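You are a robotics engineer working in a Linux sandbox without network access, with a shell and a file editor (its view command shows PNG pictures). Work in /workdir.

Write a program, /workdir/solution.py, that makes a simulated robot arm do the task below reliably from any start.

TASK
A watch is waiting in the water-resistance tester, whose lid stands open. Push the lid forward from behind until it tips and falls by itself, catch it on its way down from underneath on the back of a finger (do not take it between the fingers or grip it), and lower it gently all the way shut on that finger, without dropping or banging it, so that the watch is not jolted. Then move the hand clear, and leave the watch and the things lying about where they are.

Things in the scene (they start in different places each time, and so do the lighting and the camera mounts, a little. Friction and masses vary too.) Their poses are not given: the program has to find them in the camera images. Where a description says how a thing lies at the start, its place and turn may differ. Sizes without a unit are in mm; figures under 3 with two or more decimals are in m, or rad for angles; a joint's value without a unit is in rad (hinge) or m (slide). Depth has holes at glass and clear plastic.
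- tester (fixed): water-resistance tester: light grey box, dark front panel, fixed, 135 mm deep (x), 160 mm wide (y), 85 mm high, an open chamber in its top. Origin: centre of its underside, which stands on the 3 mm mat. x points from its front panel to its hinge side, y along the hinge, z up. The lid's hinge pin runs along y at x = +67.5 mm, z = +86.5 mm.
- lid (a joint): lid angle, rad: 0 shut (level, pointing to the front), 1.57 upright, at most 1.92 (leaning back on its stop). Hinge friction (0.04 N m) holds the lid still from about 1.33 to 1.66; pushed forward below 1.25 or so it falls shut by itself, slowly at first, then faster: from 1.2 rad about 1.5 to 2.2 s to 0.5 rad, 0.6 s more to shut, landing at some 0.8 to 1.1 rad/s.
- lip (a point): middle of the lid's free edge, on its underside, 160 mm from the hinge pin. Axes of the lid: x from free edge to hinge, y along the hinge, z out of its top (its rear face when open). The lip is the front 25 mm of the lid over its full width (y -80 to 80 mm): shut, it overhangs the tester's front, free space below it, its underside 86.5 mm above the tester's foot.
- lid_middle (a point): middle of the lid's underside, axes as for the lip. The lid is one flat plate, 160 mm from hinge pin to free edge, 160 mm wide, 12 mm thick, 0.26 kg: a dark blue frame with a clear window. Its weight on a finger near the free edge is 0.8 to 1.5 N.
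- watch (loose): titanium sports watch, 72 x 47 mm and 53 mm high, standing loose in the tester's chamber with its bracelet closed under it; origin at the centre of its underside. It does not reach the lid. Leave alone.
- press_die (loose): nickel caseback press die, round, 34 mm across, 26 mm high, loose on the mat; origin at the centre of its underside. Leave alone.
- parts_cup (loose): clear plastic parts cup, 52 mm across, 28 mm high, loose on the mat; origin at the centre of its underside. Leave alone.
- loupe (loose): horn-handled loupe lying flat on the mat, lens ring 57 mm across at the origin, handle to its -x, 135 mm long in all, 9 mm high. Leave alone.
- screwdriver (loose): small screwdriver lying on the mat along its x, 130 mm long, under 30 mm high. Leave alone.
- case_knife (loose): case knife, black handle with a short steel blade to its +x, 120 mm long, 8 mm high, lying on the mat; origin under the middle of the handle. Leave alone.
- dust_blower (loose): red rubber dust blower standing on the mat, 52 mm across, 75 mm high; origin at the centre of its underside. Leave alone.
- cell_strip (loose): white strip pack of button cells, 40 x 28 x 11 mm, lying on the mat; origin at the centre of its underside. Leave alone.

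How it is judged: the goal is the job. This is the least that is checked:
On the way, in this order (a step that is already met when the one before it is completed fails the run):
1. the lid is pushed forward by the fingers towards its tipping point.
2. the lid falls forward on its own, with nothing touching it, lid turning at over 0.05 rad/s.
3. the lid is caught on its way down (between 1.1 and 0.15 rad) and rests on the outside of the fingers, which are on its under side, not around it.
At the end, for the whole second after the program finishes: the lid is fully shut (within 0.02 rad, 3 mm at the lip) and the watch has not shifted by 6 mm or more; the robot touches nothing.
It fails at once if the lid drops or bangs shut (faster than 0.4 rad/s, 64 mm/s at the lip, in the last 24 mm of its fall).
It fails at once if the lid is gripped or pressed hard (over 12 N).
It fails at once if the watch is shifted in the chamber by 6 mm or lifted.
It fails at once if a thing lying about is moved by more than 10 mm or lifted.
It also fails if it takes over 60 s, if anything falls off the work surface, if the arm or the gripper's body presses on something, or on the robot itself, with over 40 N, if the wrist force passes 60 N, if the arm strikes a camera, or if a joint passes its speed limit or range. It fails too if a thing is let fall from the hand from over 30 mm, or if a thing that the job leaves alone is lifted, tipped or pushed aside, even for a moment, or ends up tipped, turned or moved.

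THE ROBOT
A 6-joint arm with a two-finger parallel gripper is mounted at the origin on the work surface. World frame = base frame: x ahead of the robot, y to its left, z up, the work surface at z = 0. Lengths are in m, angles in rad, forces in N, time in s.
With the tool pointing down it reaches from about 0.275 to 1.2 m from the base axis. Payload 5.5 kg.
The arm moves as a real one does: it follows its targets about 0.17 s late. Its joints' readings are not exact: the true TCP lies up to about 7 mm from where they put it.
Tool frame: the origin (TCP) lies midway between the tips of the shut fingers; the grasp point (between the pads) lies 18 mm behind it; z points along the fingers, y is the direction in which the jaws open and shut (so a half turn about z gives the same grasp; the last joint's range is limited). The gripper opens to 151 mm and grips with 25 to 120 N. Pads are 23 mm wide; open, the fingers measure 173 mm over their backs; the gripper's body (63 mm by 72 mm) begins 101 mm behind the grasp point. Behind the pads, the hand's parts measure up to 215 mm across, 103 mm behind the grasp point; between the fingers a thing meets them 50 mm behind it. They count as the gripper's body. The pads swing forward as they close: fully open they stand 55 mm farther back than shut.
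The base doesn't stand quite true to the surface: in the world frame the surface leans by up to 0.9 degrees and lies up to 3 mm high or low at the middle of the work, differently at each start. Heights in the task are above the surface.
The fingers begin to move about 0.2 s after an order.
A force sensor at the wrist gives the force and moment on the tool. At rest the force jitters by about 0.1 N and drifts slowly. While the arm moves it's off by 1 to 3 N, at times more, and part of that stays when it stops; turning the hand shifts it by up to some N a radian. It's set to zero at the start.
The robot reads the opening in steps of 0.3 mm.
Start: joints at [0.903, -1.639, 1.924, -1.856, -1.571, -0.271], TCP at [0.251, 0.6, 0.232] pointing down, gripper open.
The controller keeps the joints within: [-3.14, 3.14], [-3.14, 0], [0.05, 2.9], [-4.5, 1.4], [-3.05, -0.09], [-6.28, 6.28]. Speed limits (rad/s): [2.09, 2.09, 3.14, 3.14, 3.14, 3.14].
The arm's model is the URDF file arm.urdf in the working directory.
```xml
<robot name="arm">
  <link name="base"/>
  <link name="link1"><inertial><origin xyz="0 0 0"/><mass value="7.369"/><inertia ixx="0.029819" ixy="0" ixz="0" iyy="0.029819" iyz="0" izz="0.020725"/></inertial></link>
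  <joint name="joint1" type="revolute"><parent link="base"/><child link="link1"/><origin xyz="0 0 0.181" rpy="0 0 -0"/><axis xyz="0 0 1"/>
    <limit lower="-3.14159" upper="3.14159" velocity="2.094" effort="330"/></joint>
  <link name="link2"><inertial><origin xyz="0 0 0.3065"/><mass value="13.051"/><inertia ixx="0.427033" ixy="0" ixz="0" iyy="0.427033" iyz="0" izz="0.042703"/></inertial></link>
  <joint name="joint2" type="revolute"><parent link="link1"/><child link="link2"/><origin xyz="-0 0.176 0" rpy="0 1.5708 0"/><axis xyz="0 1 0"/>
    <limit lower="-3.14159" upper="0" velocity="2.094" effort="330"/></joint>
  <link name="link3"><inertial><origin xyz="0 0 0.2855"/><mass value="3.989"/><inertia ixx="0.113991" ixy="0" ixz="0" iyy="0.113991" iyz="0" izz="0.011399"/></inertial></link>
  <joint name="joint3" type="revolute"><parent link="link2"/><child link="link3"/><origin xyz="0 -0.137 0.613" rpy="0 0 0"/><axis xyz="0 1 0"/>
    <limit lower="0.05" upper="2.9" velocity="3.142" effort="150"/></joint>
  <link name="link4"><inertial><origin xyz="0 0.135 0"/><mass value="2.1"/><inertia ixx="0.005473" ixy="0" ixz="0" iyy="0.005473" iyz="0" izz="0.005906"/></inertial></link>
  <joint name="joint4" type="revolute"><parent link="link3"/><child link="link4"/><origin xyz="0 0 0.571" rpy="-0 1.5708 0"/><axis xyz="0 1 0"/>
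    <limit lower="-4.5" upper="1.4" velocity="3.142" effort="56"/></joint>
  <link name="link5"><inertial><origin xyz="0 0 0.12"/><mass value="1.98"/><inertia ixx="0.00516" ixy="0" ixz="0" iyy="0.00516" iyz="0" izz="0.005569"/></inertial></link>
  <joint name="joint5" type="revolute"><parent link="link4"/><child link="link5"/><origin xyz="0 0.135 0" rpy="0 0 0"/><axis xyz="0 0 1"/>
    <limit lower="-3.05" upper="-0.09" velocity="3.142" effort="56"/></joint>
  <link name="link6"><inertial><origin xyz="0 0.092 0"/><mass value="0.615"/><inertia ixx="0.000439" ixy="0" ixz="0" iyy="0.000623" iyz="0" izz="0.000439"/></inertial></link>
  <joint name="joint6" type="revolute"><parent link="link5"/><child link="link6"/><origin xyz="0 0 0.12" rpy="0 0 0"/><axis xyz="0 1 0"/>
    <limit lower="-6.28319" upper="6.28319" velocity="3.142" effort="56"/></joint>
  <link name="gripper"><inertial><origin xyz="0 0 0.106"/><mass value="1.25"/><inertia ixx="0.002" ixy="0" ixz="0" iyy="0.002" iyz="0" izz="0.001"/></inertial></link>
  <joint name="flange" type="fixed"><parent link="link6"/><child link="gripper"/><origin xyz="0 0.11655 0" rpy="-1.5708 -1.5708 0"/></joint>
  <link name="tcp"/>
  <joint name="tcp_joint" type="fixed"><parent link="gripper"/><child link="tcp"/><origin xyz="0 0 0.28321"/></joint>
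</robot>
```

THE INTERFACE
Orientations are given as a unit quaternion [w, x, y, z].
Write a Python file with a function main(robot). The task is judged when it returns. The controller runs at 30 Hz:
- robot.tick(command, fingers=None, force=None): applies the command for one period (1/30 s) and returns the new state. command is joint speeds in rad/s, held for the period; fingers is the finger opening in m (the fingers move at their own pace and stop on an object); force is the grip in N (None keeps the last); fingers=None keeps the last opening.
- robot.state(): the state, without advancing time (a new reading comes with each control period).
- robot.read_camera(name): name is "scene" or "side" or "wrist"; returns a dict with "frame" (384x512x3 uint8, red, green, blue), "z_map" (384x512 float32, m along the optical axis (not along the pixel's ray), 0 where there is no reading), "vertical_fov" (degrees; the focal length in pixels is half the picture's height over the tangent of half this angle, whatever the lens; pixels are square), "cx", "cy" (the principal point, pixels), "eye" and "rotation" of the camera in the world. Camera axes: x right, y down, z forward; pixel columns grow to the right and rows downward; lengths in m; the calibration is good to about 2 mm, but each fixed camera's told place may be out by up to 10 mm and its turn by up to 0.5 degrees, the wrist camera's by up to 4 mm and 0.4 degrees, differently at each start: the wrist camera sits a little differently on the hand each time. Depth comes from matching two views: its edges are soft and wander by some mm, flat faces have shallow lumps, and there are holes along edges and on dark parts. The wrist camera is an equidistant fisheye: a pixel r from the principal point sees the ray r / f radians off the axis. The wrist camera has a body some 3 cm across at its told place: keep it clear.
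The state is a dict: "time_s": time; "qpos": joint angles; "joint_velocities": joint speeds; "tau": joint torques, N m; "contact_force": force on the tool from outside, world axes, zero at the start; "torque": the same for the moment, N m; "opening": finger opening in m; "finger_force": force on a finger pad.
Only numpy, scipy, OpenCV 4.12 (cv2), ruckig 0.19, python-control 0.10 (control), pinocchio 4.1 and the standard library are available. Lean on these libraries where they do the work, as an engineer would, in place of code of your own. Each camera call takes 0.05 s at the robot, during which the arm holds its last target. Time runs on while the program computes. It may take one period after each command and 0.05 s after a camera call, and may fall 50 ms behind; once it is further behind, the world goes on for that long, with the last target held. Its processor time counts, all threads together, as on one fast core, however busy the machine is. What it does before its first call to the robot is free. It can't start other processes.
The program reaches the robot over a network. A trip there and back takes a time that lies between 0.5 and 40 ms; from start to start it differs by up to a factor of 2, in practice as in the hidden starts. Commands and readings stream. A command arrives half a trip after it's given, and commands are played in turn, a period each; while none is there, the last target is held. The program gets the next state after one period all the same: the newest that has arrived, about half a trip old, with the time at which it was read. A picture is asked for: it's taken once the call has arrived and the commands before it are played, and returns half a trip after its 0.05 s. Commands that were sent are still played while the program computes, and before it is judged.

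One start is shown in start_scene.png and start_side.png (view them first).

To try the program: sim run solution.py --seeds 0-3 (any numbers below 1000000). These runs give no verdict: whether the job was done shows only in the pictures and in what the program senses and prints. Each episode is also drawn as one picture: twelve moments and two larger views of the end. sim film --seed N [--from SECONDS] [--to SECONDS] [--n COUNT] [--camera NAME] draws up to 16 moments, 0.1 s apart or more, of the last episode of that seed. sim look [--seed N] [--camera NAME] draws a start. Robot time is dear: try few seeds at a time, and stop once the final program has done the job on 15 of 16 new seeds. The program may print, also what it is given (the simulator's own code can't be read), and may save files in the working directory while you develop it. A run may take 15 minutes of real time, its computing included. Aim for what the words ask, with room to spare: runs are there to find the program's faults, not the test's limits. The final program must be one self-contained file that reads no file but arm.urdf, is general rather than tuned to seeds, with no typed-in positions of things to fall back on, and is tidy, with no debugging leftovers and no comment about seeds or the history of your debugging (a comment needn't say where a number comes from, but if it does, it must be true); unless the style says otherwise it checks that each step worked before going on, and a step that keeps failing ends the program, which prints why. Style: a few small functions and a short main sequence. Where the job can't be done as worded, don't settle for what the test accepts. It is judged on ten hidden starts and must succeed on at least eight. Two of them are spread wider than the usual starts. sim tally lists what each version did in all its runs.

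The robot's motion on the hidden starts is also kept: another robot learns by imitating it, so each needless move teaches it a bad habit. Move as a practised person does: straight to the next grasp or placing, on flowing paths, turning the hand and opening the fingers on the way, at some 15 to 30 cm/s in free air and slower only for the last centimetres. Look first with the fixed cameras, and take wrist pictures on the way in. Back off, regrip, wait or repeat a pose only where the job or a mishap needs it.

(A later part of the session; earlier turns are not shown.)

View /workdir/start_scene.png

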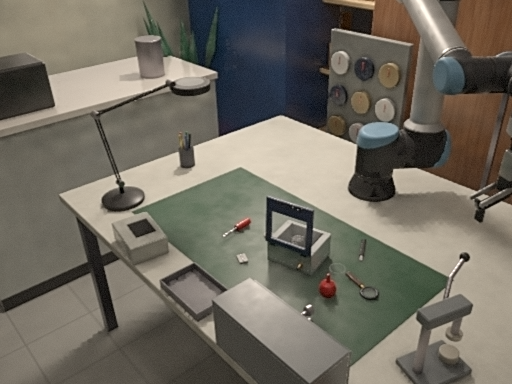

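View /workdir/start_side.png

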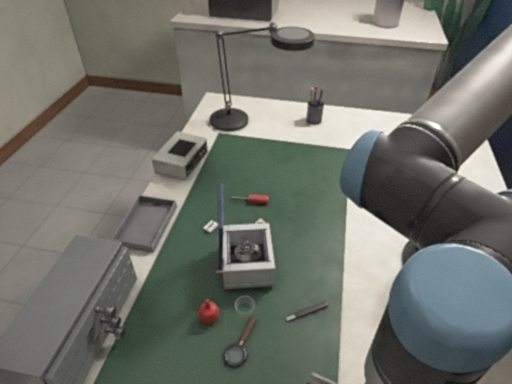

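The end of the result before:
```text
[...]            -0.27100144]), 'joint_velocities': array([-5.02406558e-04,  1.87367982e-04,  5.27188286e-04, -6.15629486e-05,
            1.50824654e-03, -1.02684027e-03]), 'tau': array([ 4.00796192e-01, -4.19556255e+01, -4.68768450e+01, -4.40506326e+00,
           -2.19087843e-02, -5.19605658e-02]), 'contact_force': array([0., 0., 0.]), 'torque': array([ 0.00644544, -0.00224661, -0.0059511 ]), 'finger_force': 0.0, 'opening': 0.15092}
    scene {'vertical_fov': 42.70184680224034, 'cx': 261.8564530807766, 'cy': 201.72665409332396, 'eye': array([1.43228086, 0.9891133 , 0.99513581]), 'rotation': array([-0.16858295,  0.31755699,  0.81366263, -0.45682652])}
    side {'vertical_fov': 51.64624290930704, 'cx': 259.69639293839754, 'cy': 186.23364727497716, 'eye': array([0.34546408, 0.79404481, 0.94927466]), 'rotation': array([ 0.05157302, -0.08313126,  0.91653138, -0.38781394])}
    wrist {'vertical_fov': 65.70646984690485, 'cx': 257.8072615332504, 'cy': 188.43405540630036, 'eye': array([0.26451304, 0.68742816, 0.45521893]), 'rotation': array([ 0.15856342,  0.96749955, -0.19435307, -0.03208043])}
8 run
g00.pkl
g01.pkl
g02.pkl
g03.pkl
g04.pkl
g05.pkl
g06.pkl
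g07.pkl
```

```bash
cd /workdir; cat > dev/view.py <<'E'
import numpy as np,pickle,cv2
from scipy.spatial.transform import Rotation as Rot
import matplotlib; matplotlib.use('Agg'); import matplotlib.pyplot as plt
def cloud(c,fish=False):
    z=c['z_map'];h,w=z.shape;f=h/2/np.tan(np.radians(c['vertical_fov'])/2)
    v,u=np.mgrid[:h,:w];x=(u-c['cx'])/f;y=(v-c['cy'])/f
    if fish:
        r=np.hypot(x,y)+1e-9;k=np.tan(r)/r;x=x*k;y=y*k
    P=np.stack([x*z,y*z,z],-1)[z>0]
    return Rot.from_quat(c['rotation'],scalar_first=True).apply(P)+c['eye'],c['frame'][z>0]
if __name__=='__main__':
    ims=[]
    fig,ax=plt.subplots(4,4,figsize=(20,18))
    for i in range(8):
        d=pickle.load(open(f'data/g{i:02d}.pkl','rb'))
        ims.append(np.hstack([cv2.resize(d['scene']['frame'][160:320,190:380],None,fx=2.4,fy=2.4),cv2.resize(d['side']['frame'][160:320,160:350],None,fx=2.4,fy=2.4)]))
        for j,c in enumerate(('scene','side')):
            P,C=cloud(d[c]);m=(P[:,2]>.02)&(P[:,2]<.6)&(abs(P[:,0]-.65)<.45)&(abs(P[:,1])<.7)
            a=ax.flat[2*i+j];a.scatter(P[m,0],P[m,1],c=P[m,2],s=1,vmin=0,vmax=.3,cmap='jet');a.set_aspect(1);a.grid()
    plt.tight_layout();plt.savefig('dev/a.png',dpi=90)
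    cv2.imwrite('dev/b.png',np.vstack([np.hstack(ims[i:i+2]) for i in range(0,8,2)])[...,::-1])
E
python dev/view.py
```

View /workdir/dev/a.png

View /workdir/dev/b.png

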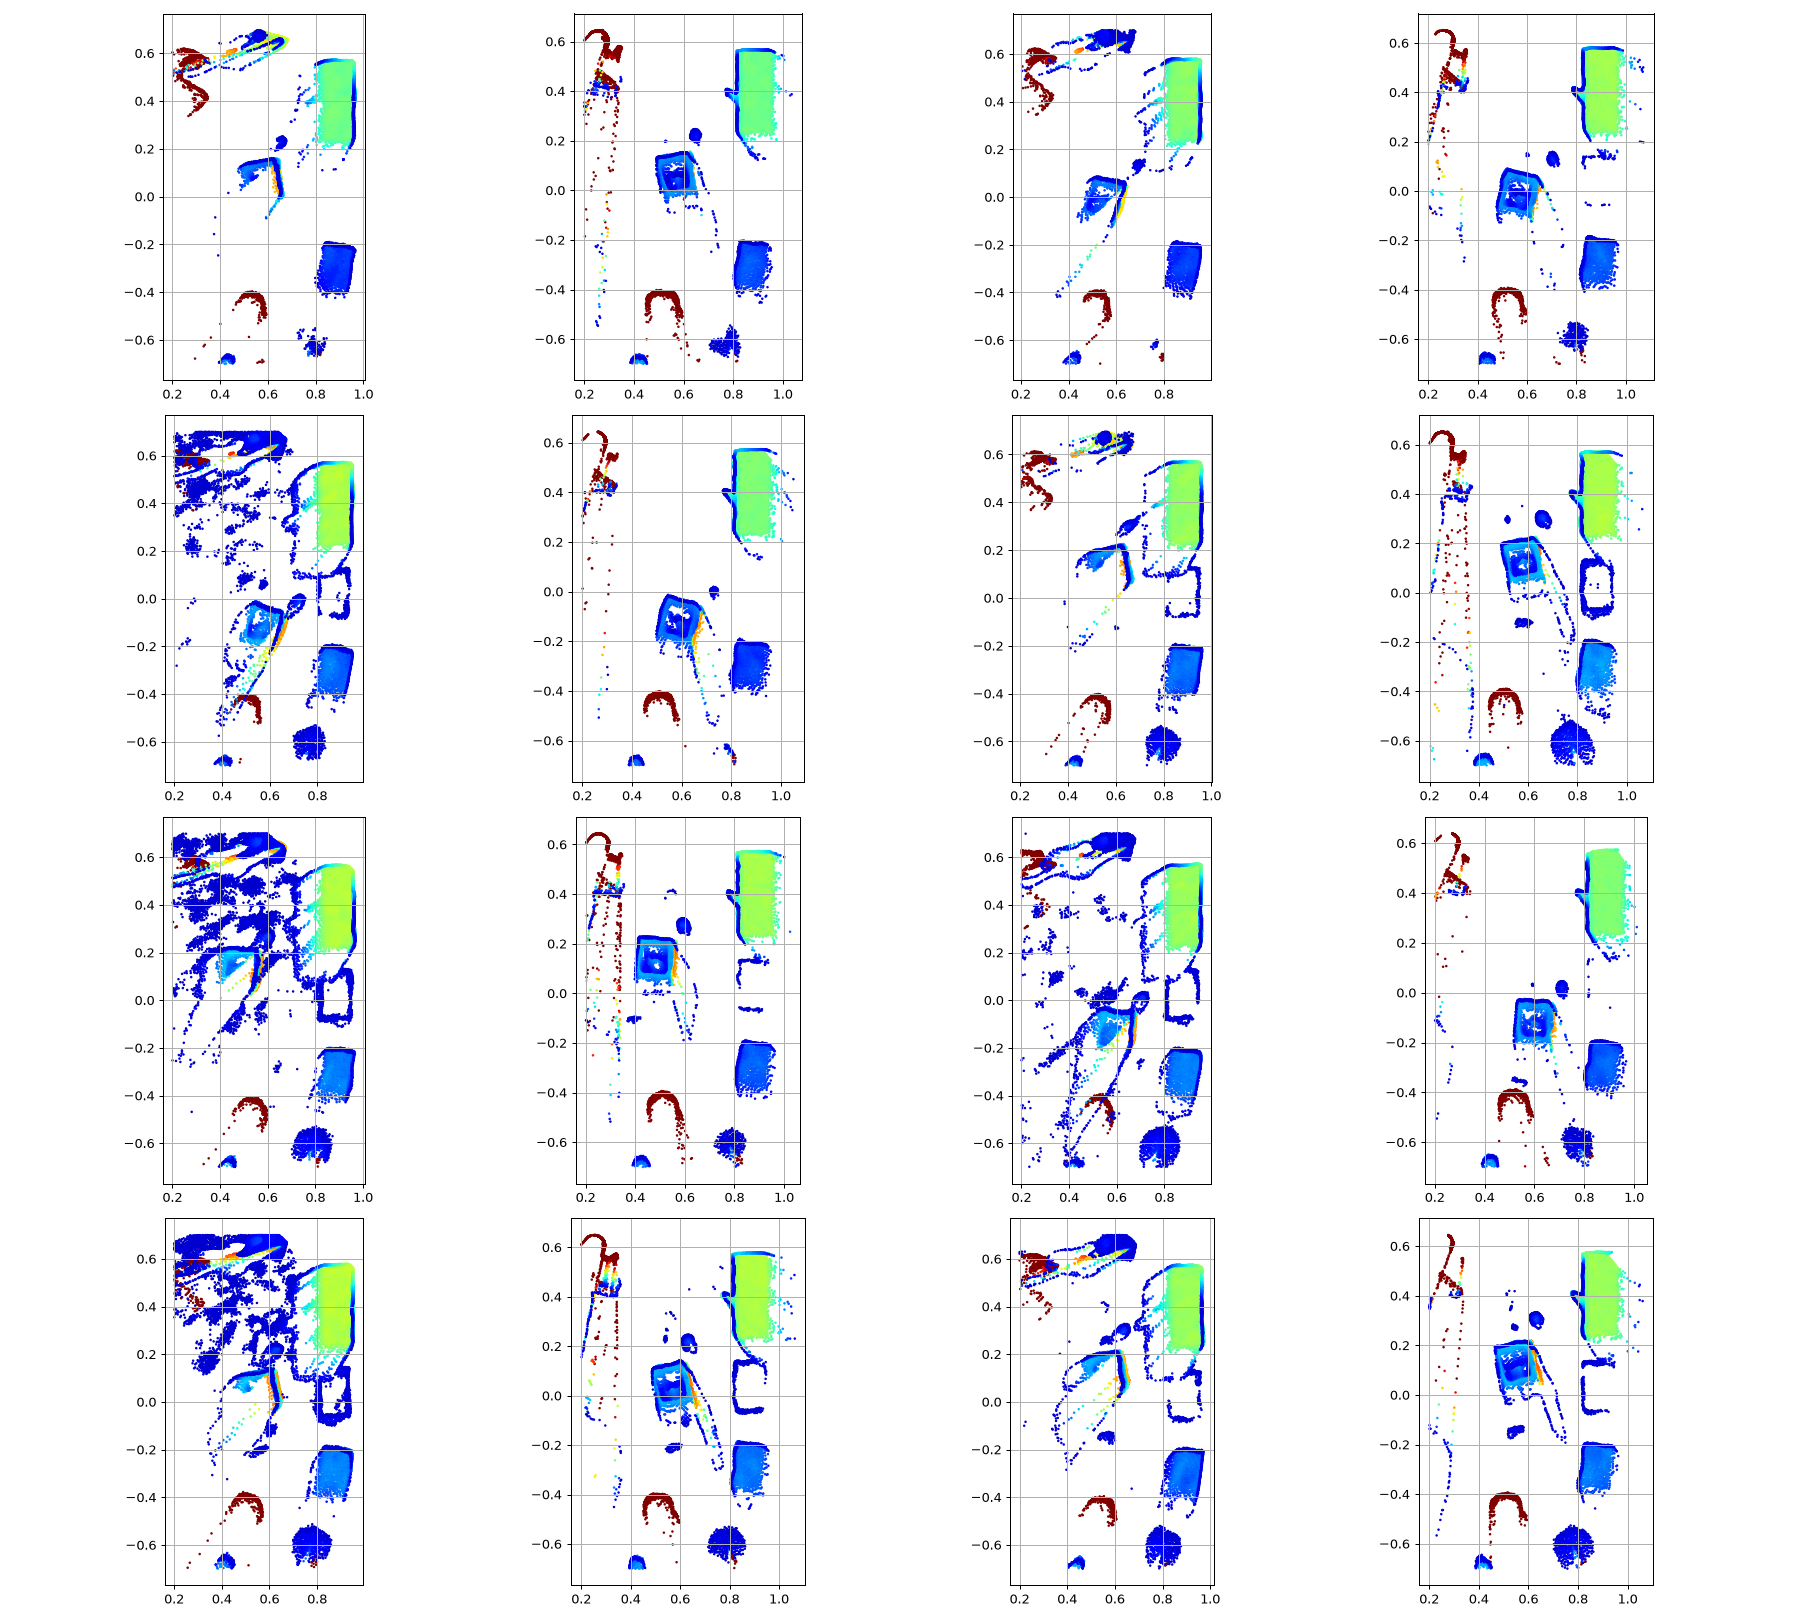

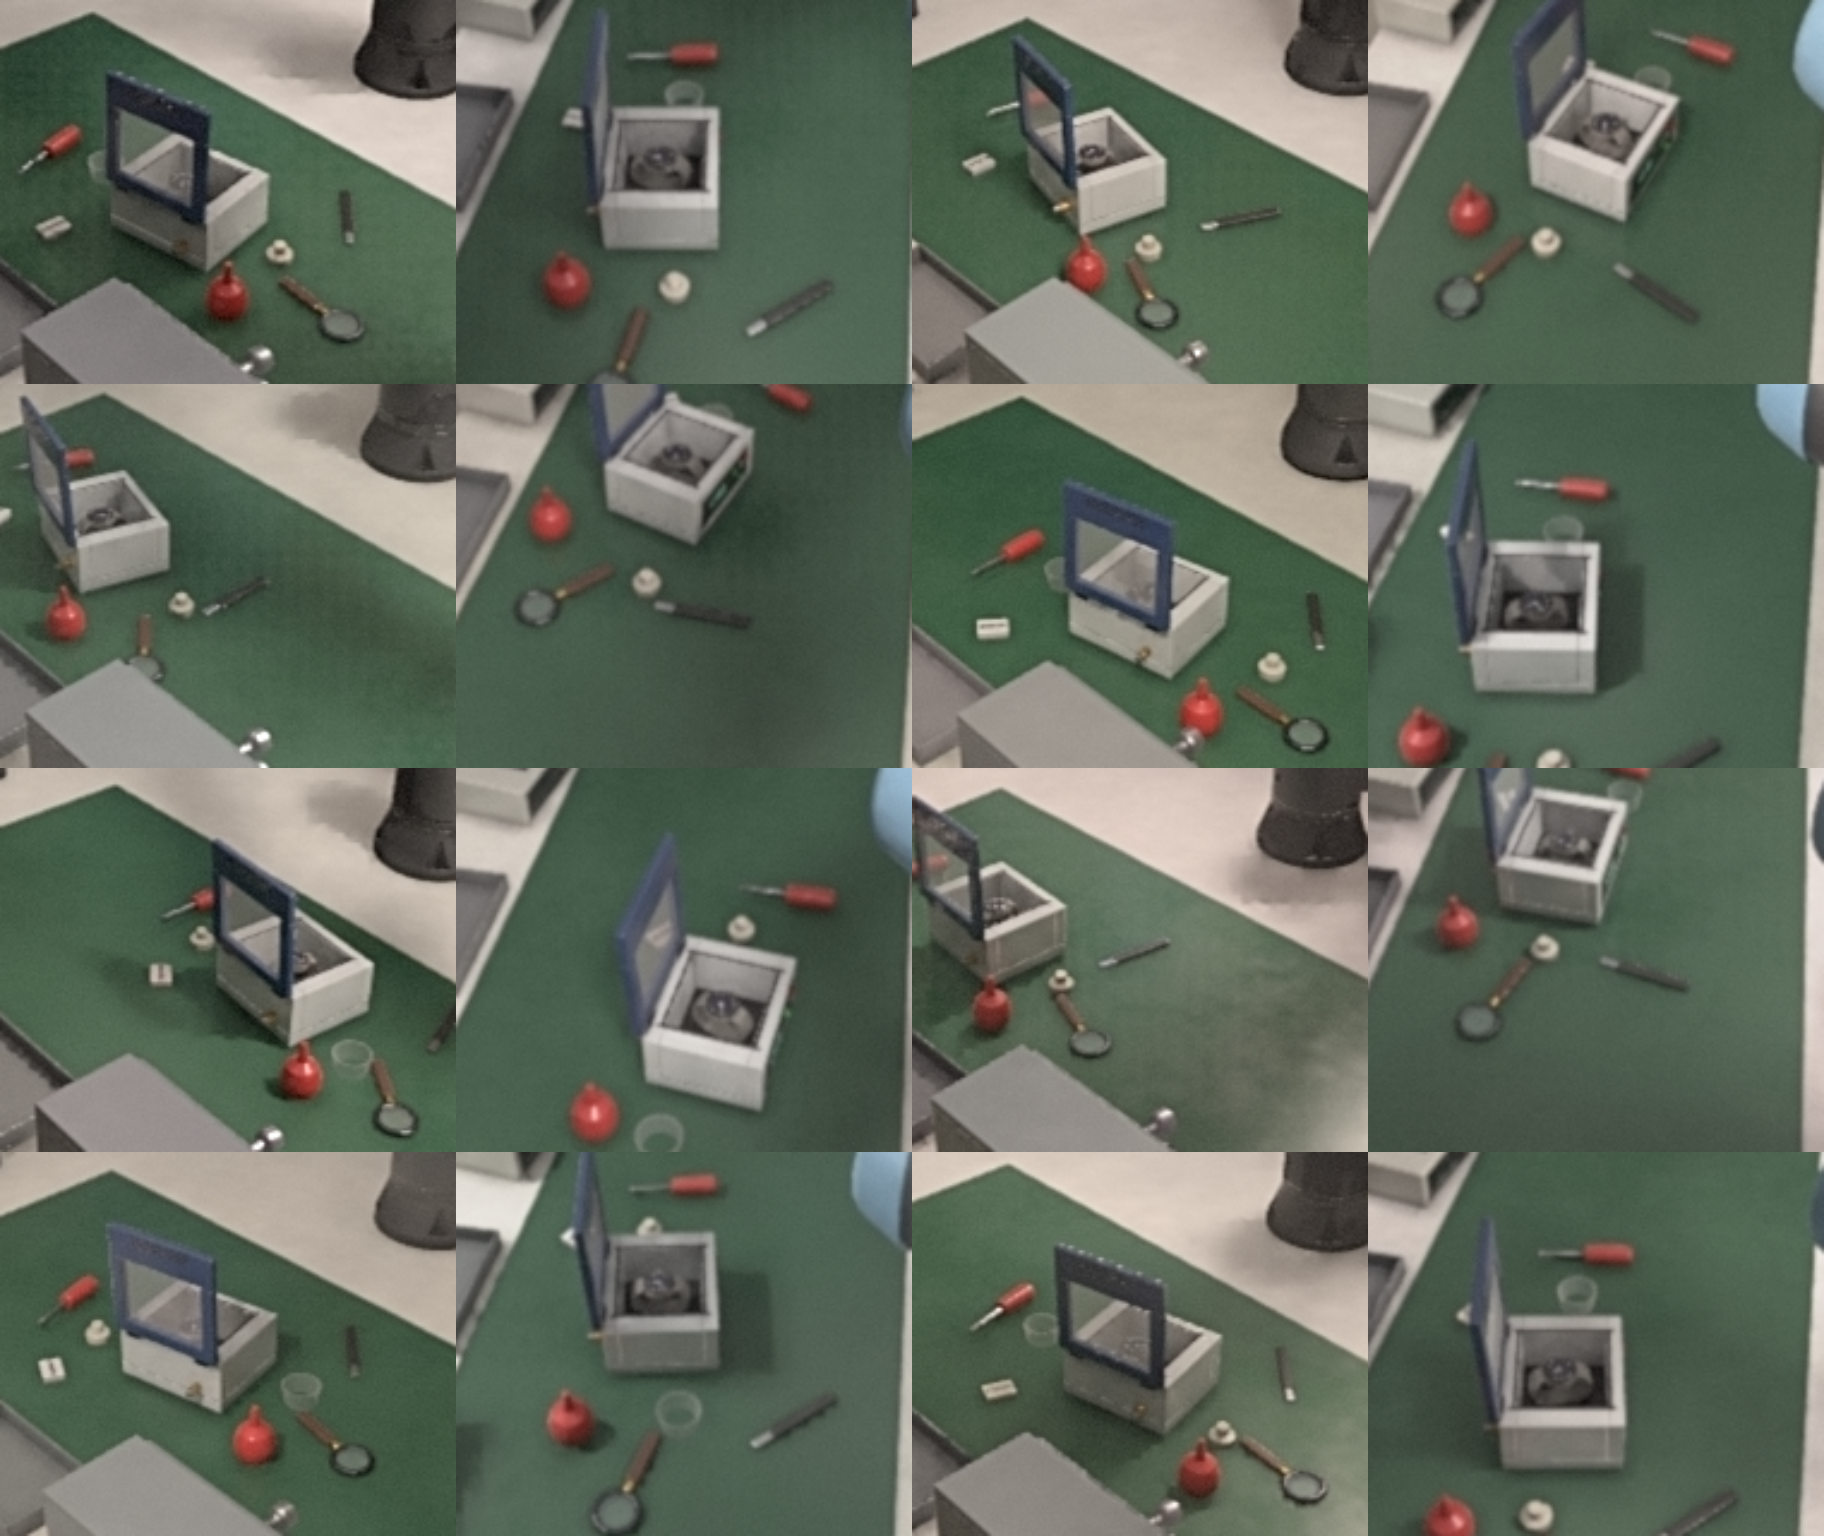

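```bash
cd /workdir; cat > dev/hand.py <<'E'
import numpy as np, pickle, pinocchio as pin
from scipy.spatial.transform import Rotation as Rot
M=pin.buildModelFromUrdf('arm.urdf');D=M.createData();F=M.getFrameId('tcp')
def fk(q):
    pin.framesForwardKinematics(M,D,q);return D.oMf[F].copy()
def ik(T,q):
    q=q.copy()
    for i in range(200):
        e=pin.log6(fk(q).actInv(T)).vector
        if np.linalg.norm(e)<1e-6:break
        J=pin.computeFrameJacobian(M,D,q,F);d=np.linalg.solve(J.T@J+1e-4*np.eye(6),J.T@e);q+=d*min(1,.2/abs(d).max())
    return q
def main(robot):
    q=robot.state()['qpos'].copy();out=[];log=[]
    c=robot.read_camera('side');Rc=Rot.from_quat(c['rotation'],scalar_first=True).as_matrix()
    def go(q1,T):
        nonlocal q
        n=int(T*30);q0=q.copy()
        for i in range(1,n+16):
            s=min(1,i/n);s=s**3*(10-15*s+6*s*s);qq=q0+(q1-q0)*s
            st=robot.tick((qq-q)*30,fingers=0.0,force=25);q=qq;log.append((qq,st))
        out.append(dict(state=st,side=robot.read_camera('side'),wrist=robot.read_camera('wrist')))
    go(q.copy(),1.5)
    z=-Rc[:,0];x=Rc[:,2];R=np.c_[x,np.cross(z,x),z]
    p=c['eye']+.42*Rc[:,2]+.06*z
    q1=ik(pin.SE3(R,p),q);print(q1)
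    go(q1,3)
    q2=q1.copy();q2[5]+=np.pi/2;go(q2,1.5)
    pickle.dump((out,log),open('data/hand.pkl','wb'))
E
python - <<'E'
import sys;sys.path.insert(0,'dev')
from hand import *
d=pickle.load(open('data/g00.pkl','rb'));q=d['state']['qpos'];T=fk(q);print(T)
w=d['wrist'];print(T.actInv(pin.SE3(Rot.from_quat(w['rotation'],scalar_first=True).as_matrix(),w['eye'])))
c=d['side'];Rc=Rot.from_quat(c['rotation'],scalar_first=True).as_matrix()
z=-Rc[:,0];x=Rc[:,2];R=np.c_[x,np.cross(z,x),z]
p=c['eye']+.42*Rc[:,2]+.06*z
q1=ik(pin.SE3(R,p),q);print(q1,p)
for s in np.linspace(0,1,6):
    fk(q+(q1-q)*s);print([D.oMi[i].translation.round(2) for i in (3,4,5,6)],D.oMf[F].translation.round(2))
E
```

```text
  R =
    0.386462     0.922305  2.32183e-06
    0.922305    -0.386462 -5.08026e-06
-3.78825e-06  4.10476e-06           -1
  p = 0.251216 0.599509  0.23201

  R =
0.000234087   -0.947658   -0.319286
          1 0.000363958 -0.00034709
 0.00044513   -0.319286    0.947658
  p =  0.0862268 -0.0217122   -0.22321

[ 0.95773325 -1.69538803  2.1663692  -3.61534956 -2.344204   -3.97964182] [0.49942277 0.52697739 0.65093993]
[array([-0.06, -0.01,  0.79]), array([0.28, 0.42, 0.63]), array([0.18, 0.51, 0.63]), array([0.25, 0.6 , 0.63])] [0.25 0.6  0.23]
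[array([-0.06, -0.01,  0.79]), array([0.27, 0.41, 0.61]), array([0.16, 0.5 , 0.61]), array([0.23, 0.59, 0.65])] [0.36 0.65 0.27]
[array([-0.06, -0.02,  0.79]), array([0.26, 0.41, 0.59]), array([0.15, 0.49, 0.59]), array([0.21, 0.56, 0.66])] [0.44 0.67 0.35]
[array([-0.07, -0.03,  0.79]), array([0.24, 0.4 , 0.57]), array([0.14, 0.48, 0.57]), array([0.18, 0.53, 0.67])] [0.49 0.66 0.46]
[array([-0.07, -0.03,  0.79]), array([0.23, 0.39, 0.55]), array([0.12, 0.47, 0.55]), array([0.14, 0.5 , 0.66])] [0.51 0.61 0.56]
[array([-0.08, -0.04,  0.79]), array([0.22, 0.38, 0.53]), array([0.11, 0.45, 0.53]), array([0.11, 0.45, 0.65])] [0.5  0.53 0.65]
```

```bash
cd /workdir; sed -i 's/    go(q.copy(),1.5)/    T=fk(q);T.translation[2]+=.2;go(ik(T,q),1.5)/; s/q1=ik(pin.SE3(R,p),q);print(q1)/q1=ik(pin.SE3(R,p),q);q1[5]=(q1[5]+np.pi)%(2*np.pi)-np.pi-np.pi*(q1[5]<-3.2);print(q1)/' dev/hand.py; sim run dev/hand.py --seeds 0; python - <<'E'
import pickle,cv2,numpy as np
o,l=pickle.load(open('data/hand.pkl','rb'))
cv2.imwrite('dev/a.png',cv2.resize(np.vstack([np.hstack([o[1]['side']['frame'],o[2]['side']['frame']]),np.hstack([o[0]['wrist']['frame'],o[1]['wrist']['frame']])]),None,fx=1.8,fy=1.8,interpolation=cv2.INTER_CUBIC)[...,::-1])
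print([(round(s['time_s'],2),round(s['opening'],3)) for q,s in l[:70:4]])
E
```

View /workdir/dev/a.png

```text
seed 0: ran (9.16 s)
  peaks (forces smoothed over 0.04 s; joint_speed as a share of its limit): {'wrist_N': 1.02, 'joint_speed': 0.6}
  printed:
    [ 0.9184441  -1.76251479  2.22220814 -3.5798038  -2.27061797 -0.82037617]
seed 0 drawn, picture: /workdir/pics/film_9_0.png
1 run
[(0.08, 0.151), (0.22, 0.151), (0.35, 0.141), (0.48, 0.122), (0.62, 0.097), (0.75, 0.073), (0.88, 0.051), (1.02, 0.03), (1.15, 0.008), (1.28, 0.0), (1.42, 0.0), (1.55, 0.0), (1.68, -0.0), (1.82, 0.0), (1.95, -0.0), (2.18, 0.0), (2.32, 0.0), (2.45, -0.0)]
```

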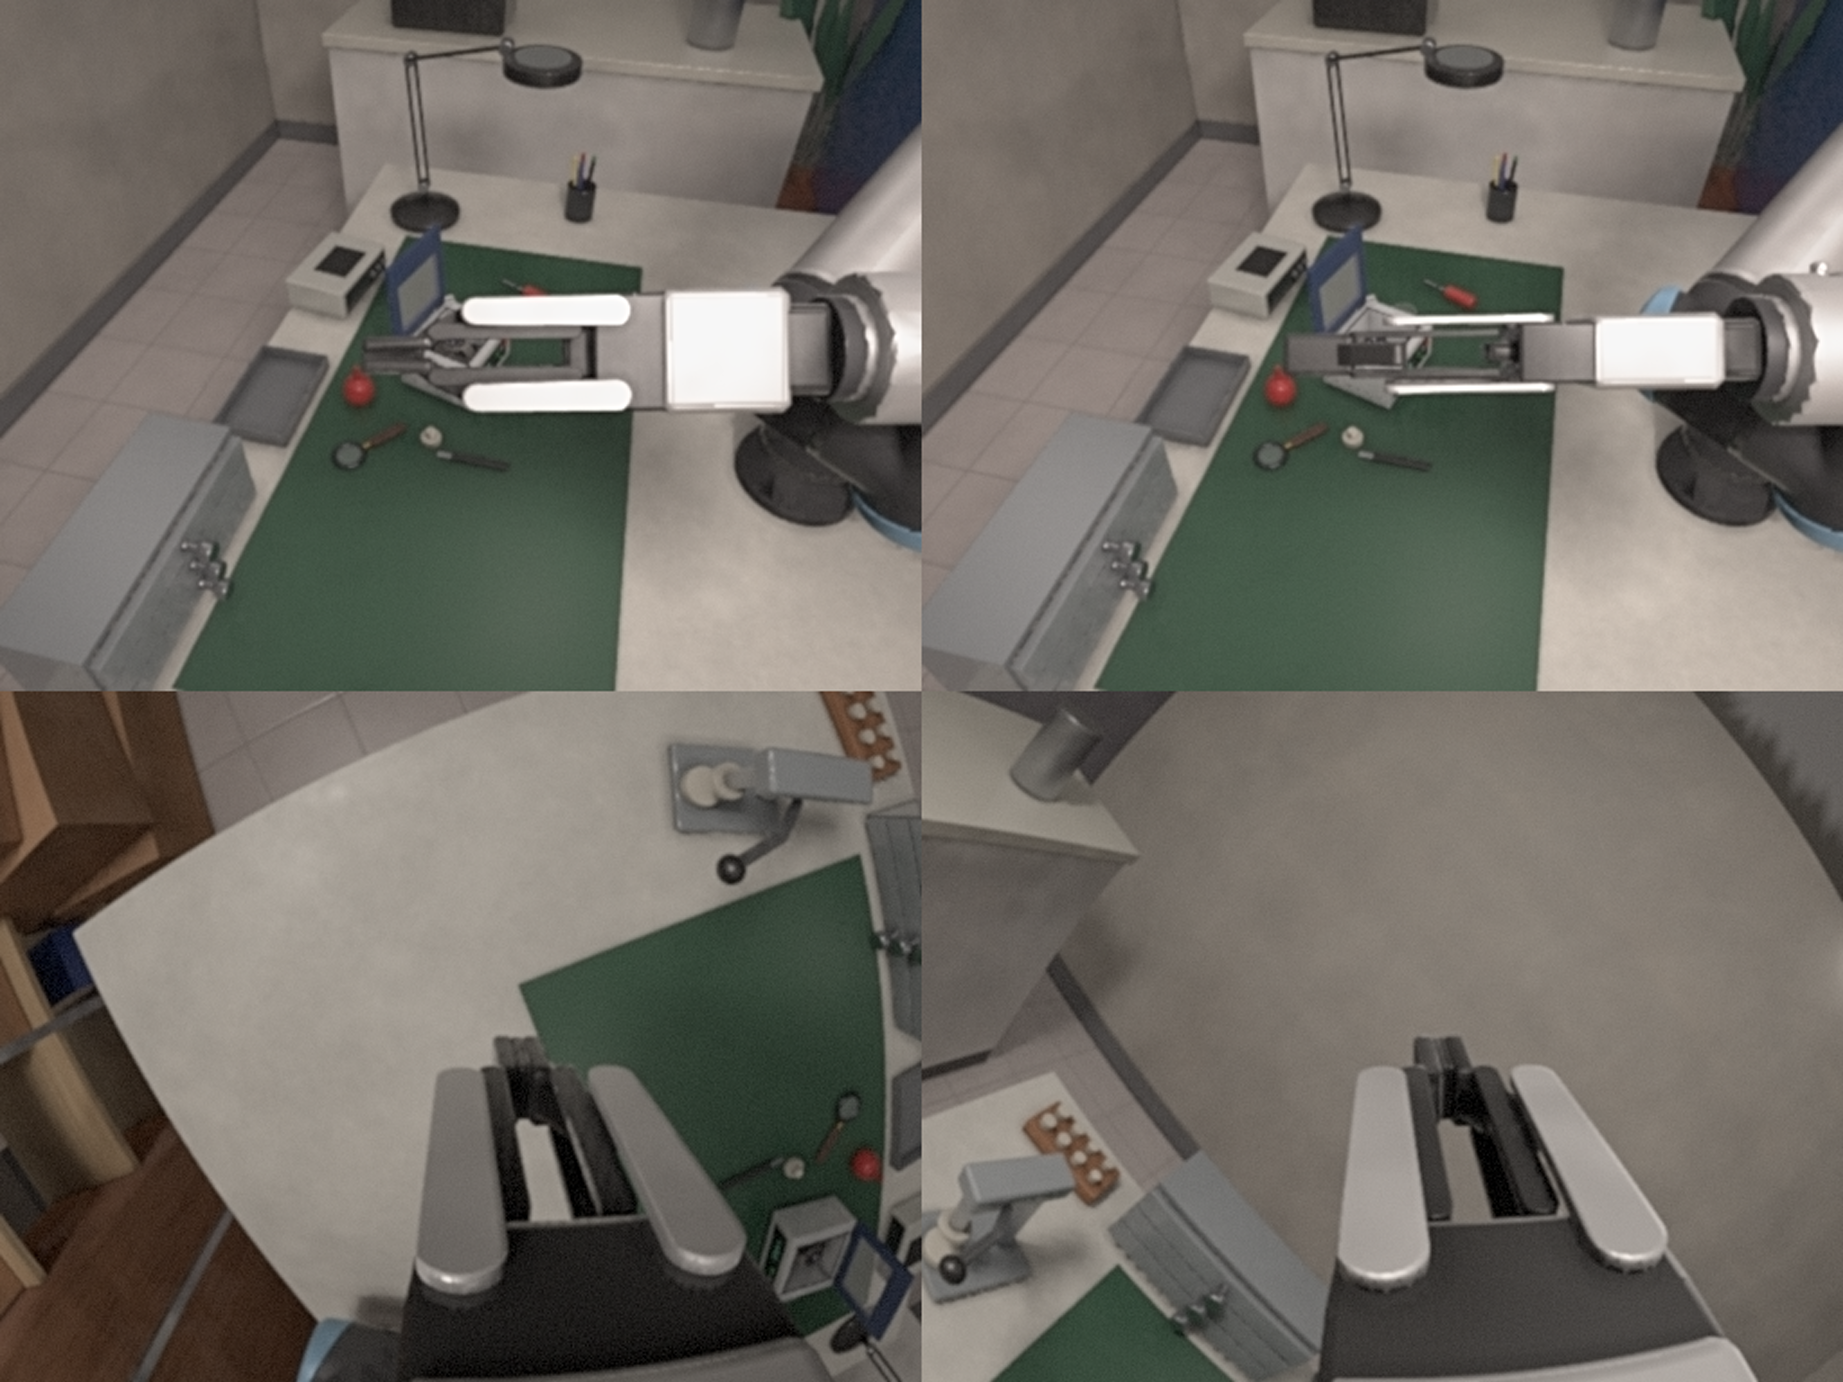

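```bash
cd /workdir; cat > dev/h2.py <<'E'
import sys;sys.path.insert(0,'dev')
from hand import *
from view import *
o,l=pickle.load(open('data/hand.pkl','rb'))
fig,ax=plt.subplots(3,1,figsize=(16,20))
for k,(i,a) in enumerate(((1,1),(2,0))):
    T=fk(o[i]['state']['qpos']);c=o[i]['side']
    zz,aa=np.meshgrid(np.arange(-.2,.03,.0003),np.arange(-.05,.05,.0003))
    P=np.zeros(zz.shape+(3,));P[...,2]=zz;P[...,a]=aa
    W=P.reshape(-1,3)@T.rotation.T+T.translation
    C=Rot.from_quat(c['rotation'],scalar_first=True).inv().apply(W-c['eye']);f=192/np.tan(np.radians(c['vertical_fov'])/2)
    u=(C[:,0]/C[:,2]*f+c['cx']).reshape(zz.shape).astype('f4');v=(C[:,1]/C[:,2]*f+c['cy']).reshape(zz.shape).astype('f4')
    im=cv2.remap(c['frame'],u,v,cv2.INTER_CUBIC)
    ax[k].imshow((im/255)**.6,extent=(-200,30,50,-50));ax[k].set_xticks(range(-200,31,10));ax[k].set_yticks(range(-50,51,10));ax[k].grid(alpha=.3)
t=np.array([s['time_s'] for q,s in l]);ax[2].plot(t,[s['contact_force'] for q,s in l]);ax[2].plot(t,[(q-s['qpos'])[3] for q,s in l])
plt.tight_layout();plt.savefig('dev/a.png',dpi=90)
E
python dev/h2.py
```

View /workdir/dev/a.png

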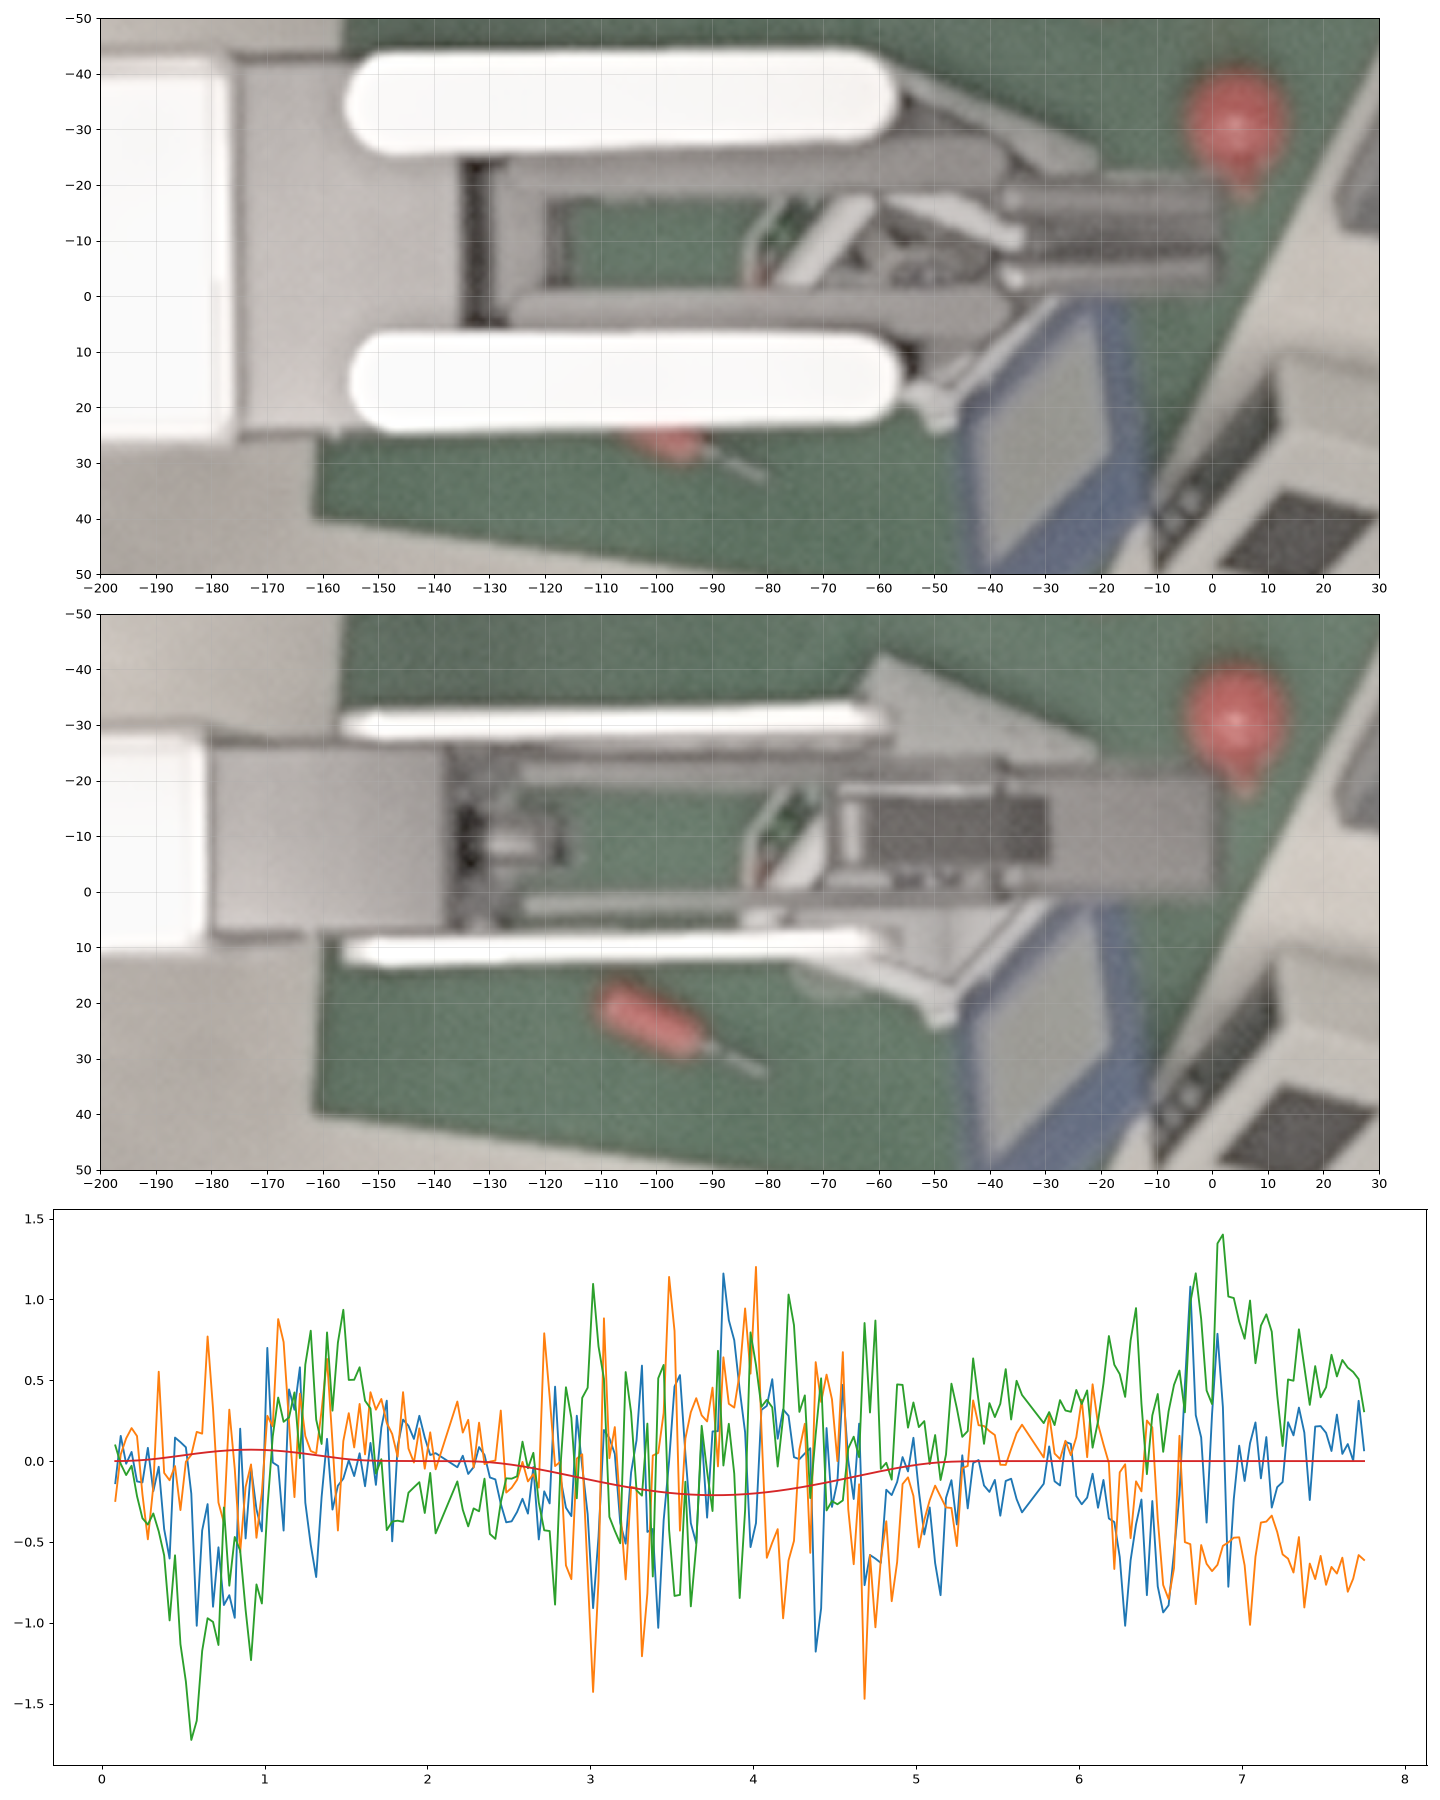

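```bash
cd /workdir; cat > dev/c.py <<'E'
import sys;sys.path.insert(0,'dev')
from view import *
fig,ax=plt.subplots(4,4,figsize=(18,18))
for i in range(8):
    d=pickle.load(open(f'data/g{i:02d}.pkl','rb'))
    for j,c in enumerate(('scene','side')):
        c=dict(d[c]);z=c['z_map'];k=np.ones((3,3),'u1')
        c['z_map']=np.where(cv2.dilate(z,k)-cv2.erode(z,k)<.025*z,z,0)
        P,C=cloud(c);C=C.astype(float)
        ws=(abs(P[:,0]-.6)<.35)&(abs(P[:,1])<.45)
        g=ws&(C[:,1]>1.15*C[:,0])&(abs(P[:,2])<.05)
        pl=np.linalg.lstsq(np.c_[P[g,:2]-[.55,0],np.ones(g.sum())],P[g,2],rcond=None)[0]
        h=P[:,2]-np.c_[P[:,:2]-[.55,0],np.ones(len(P))]@pl
        m=ws&(h>.02)&(h<.3);b=m&(h>.11)&(C[:,2]>1.2*C[:,0])
        print(i,j,pl.round(4),h[g].std().round(4),b.sum(),np.median(C[b],0) if b.any() else 0)
        a=ax.flat[2*i+j];a.scatter(P[m,0],P[m,1],c=h[m],s=2,vmin=0,vmax=.3,cmap='jet');a.plot(P[b,0],P[b,1],'k.',ms=2);a.set_xlim(.35,.85);a.set_ylim(-.25,.25);a.grid()
plt.tight_layout();plt.savefig('dev/a.png',dpi=90)
E
python dev/c.py
```

View /workdir/dev/a.png

```text
0 0 [-0.0082  0.003  -0.0073] 0.0041 309 [31. 34. 42.]
0 1 [-0.0139 -0.0014 -0.0033] 0.003 42 [47.5 51.5 62. ]
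1 0 [ 0.0042  0.0175 -0.0082] 0.0043 105 [38. 45. 51.]
1 1 [ 0.0094  0.0147 -0.0024] 0.0034 161 [54. 59. 69.]
2 0 [-0.0073  0.0144  0.0087] 0.0041 4 [48.  53.5 60.5]
2 1 [-0.0068  0.012  -0.0073] 0.0036 301 [61. 68. 87.]
3 0 [ 0.0203  0.0022 -0.0015] 0.0048 472 [55. 63. 81.]
3 1 [ 0.0174 -0.0025  0.0073] 0.003 149 [57. 64. 73.]
4 0 [-0.0047  0.0111  0.013 ] 0.0041 302 [30.  37.5 43. ]
4 1 [0.0014 0.0195 0.0017] 0.003 302 [73. 79. 97.]
5 0 [-0.0101  0.0007  0.0108] 0.0047 0 0
5 1 [-0.0111  0.0016  0.0015] 0.0029 91 [ 81.  87. 104.]
6 0 [0.0018 0.0153 0.0113] 0.0041 366 [68. 74. 90.]
6 1 [0.0078 0.0129 0.0062] 0.0029 93 [65. 73. 85.]
7 0 [-0.0063  0.0031  0.0077] 0.004 0 0
7 1 [-0.0048  0.0016  0.0065] 0.0028 58 [71.5 76.  89. ]
```

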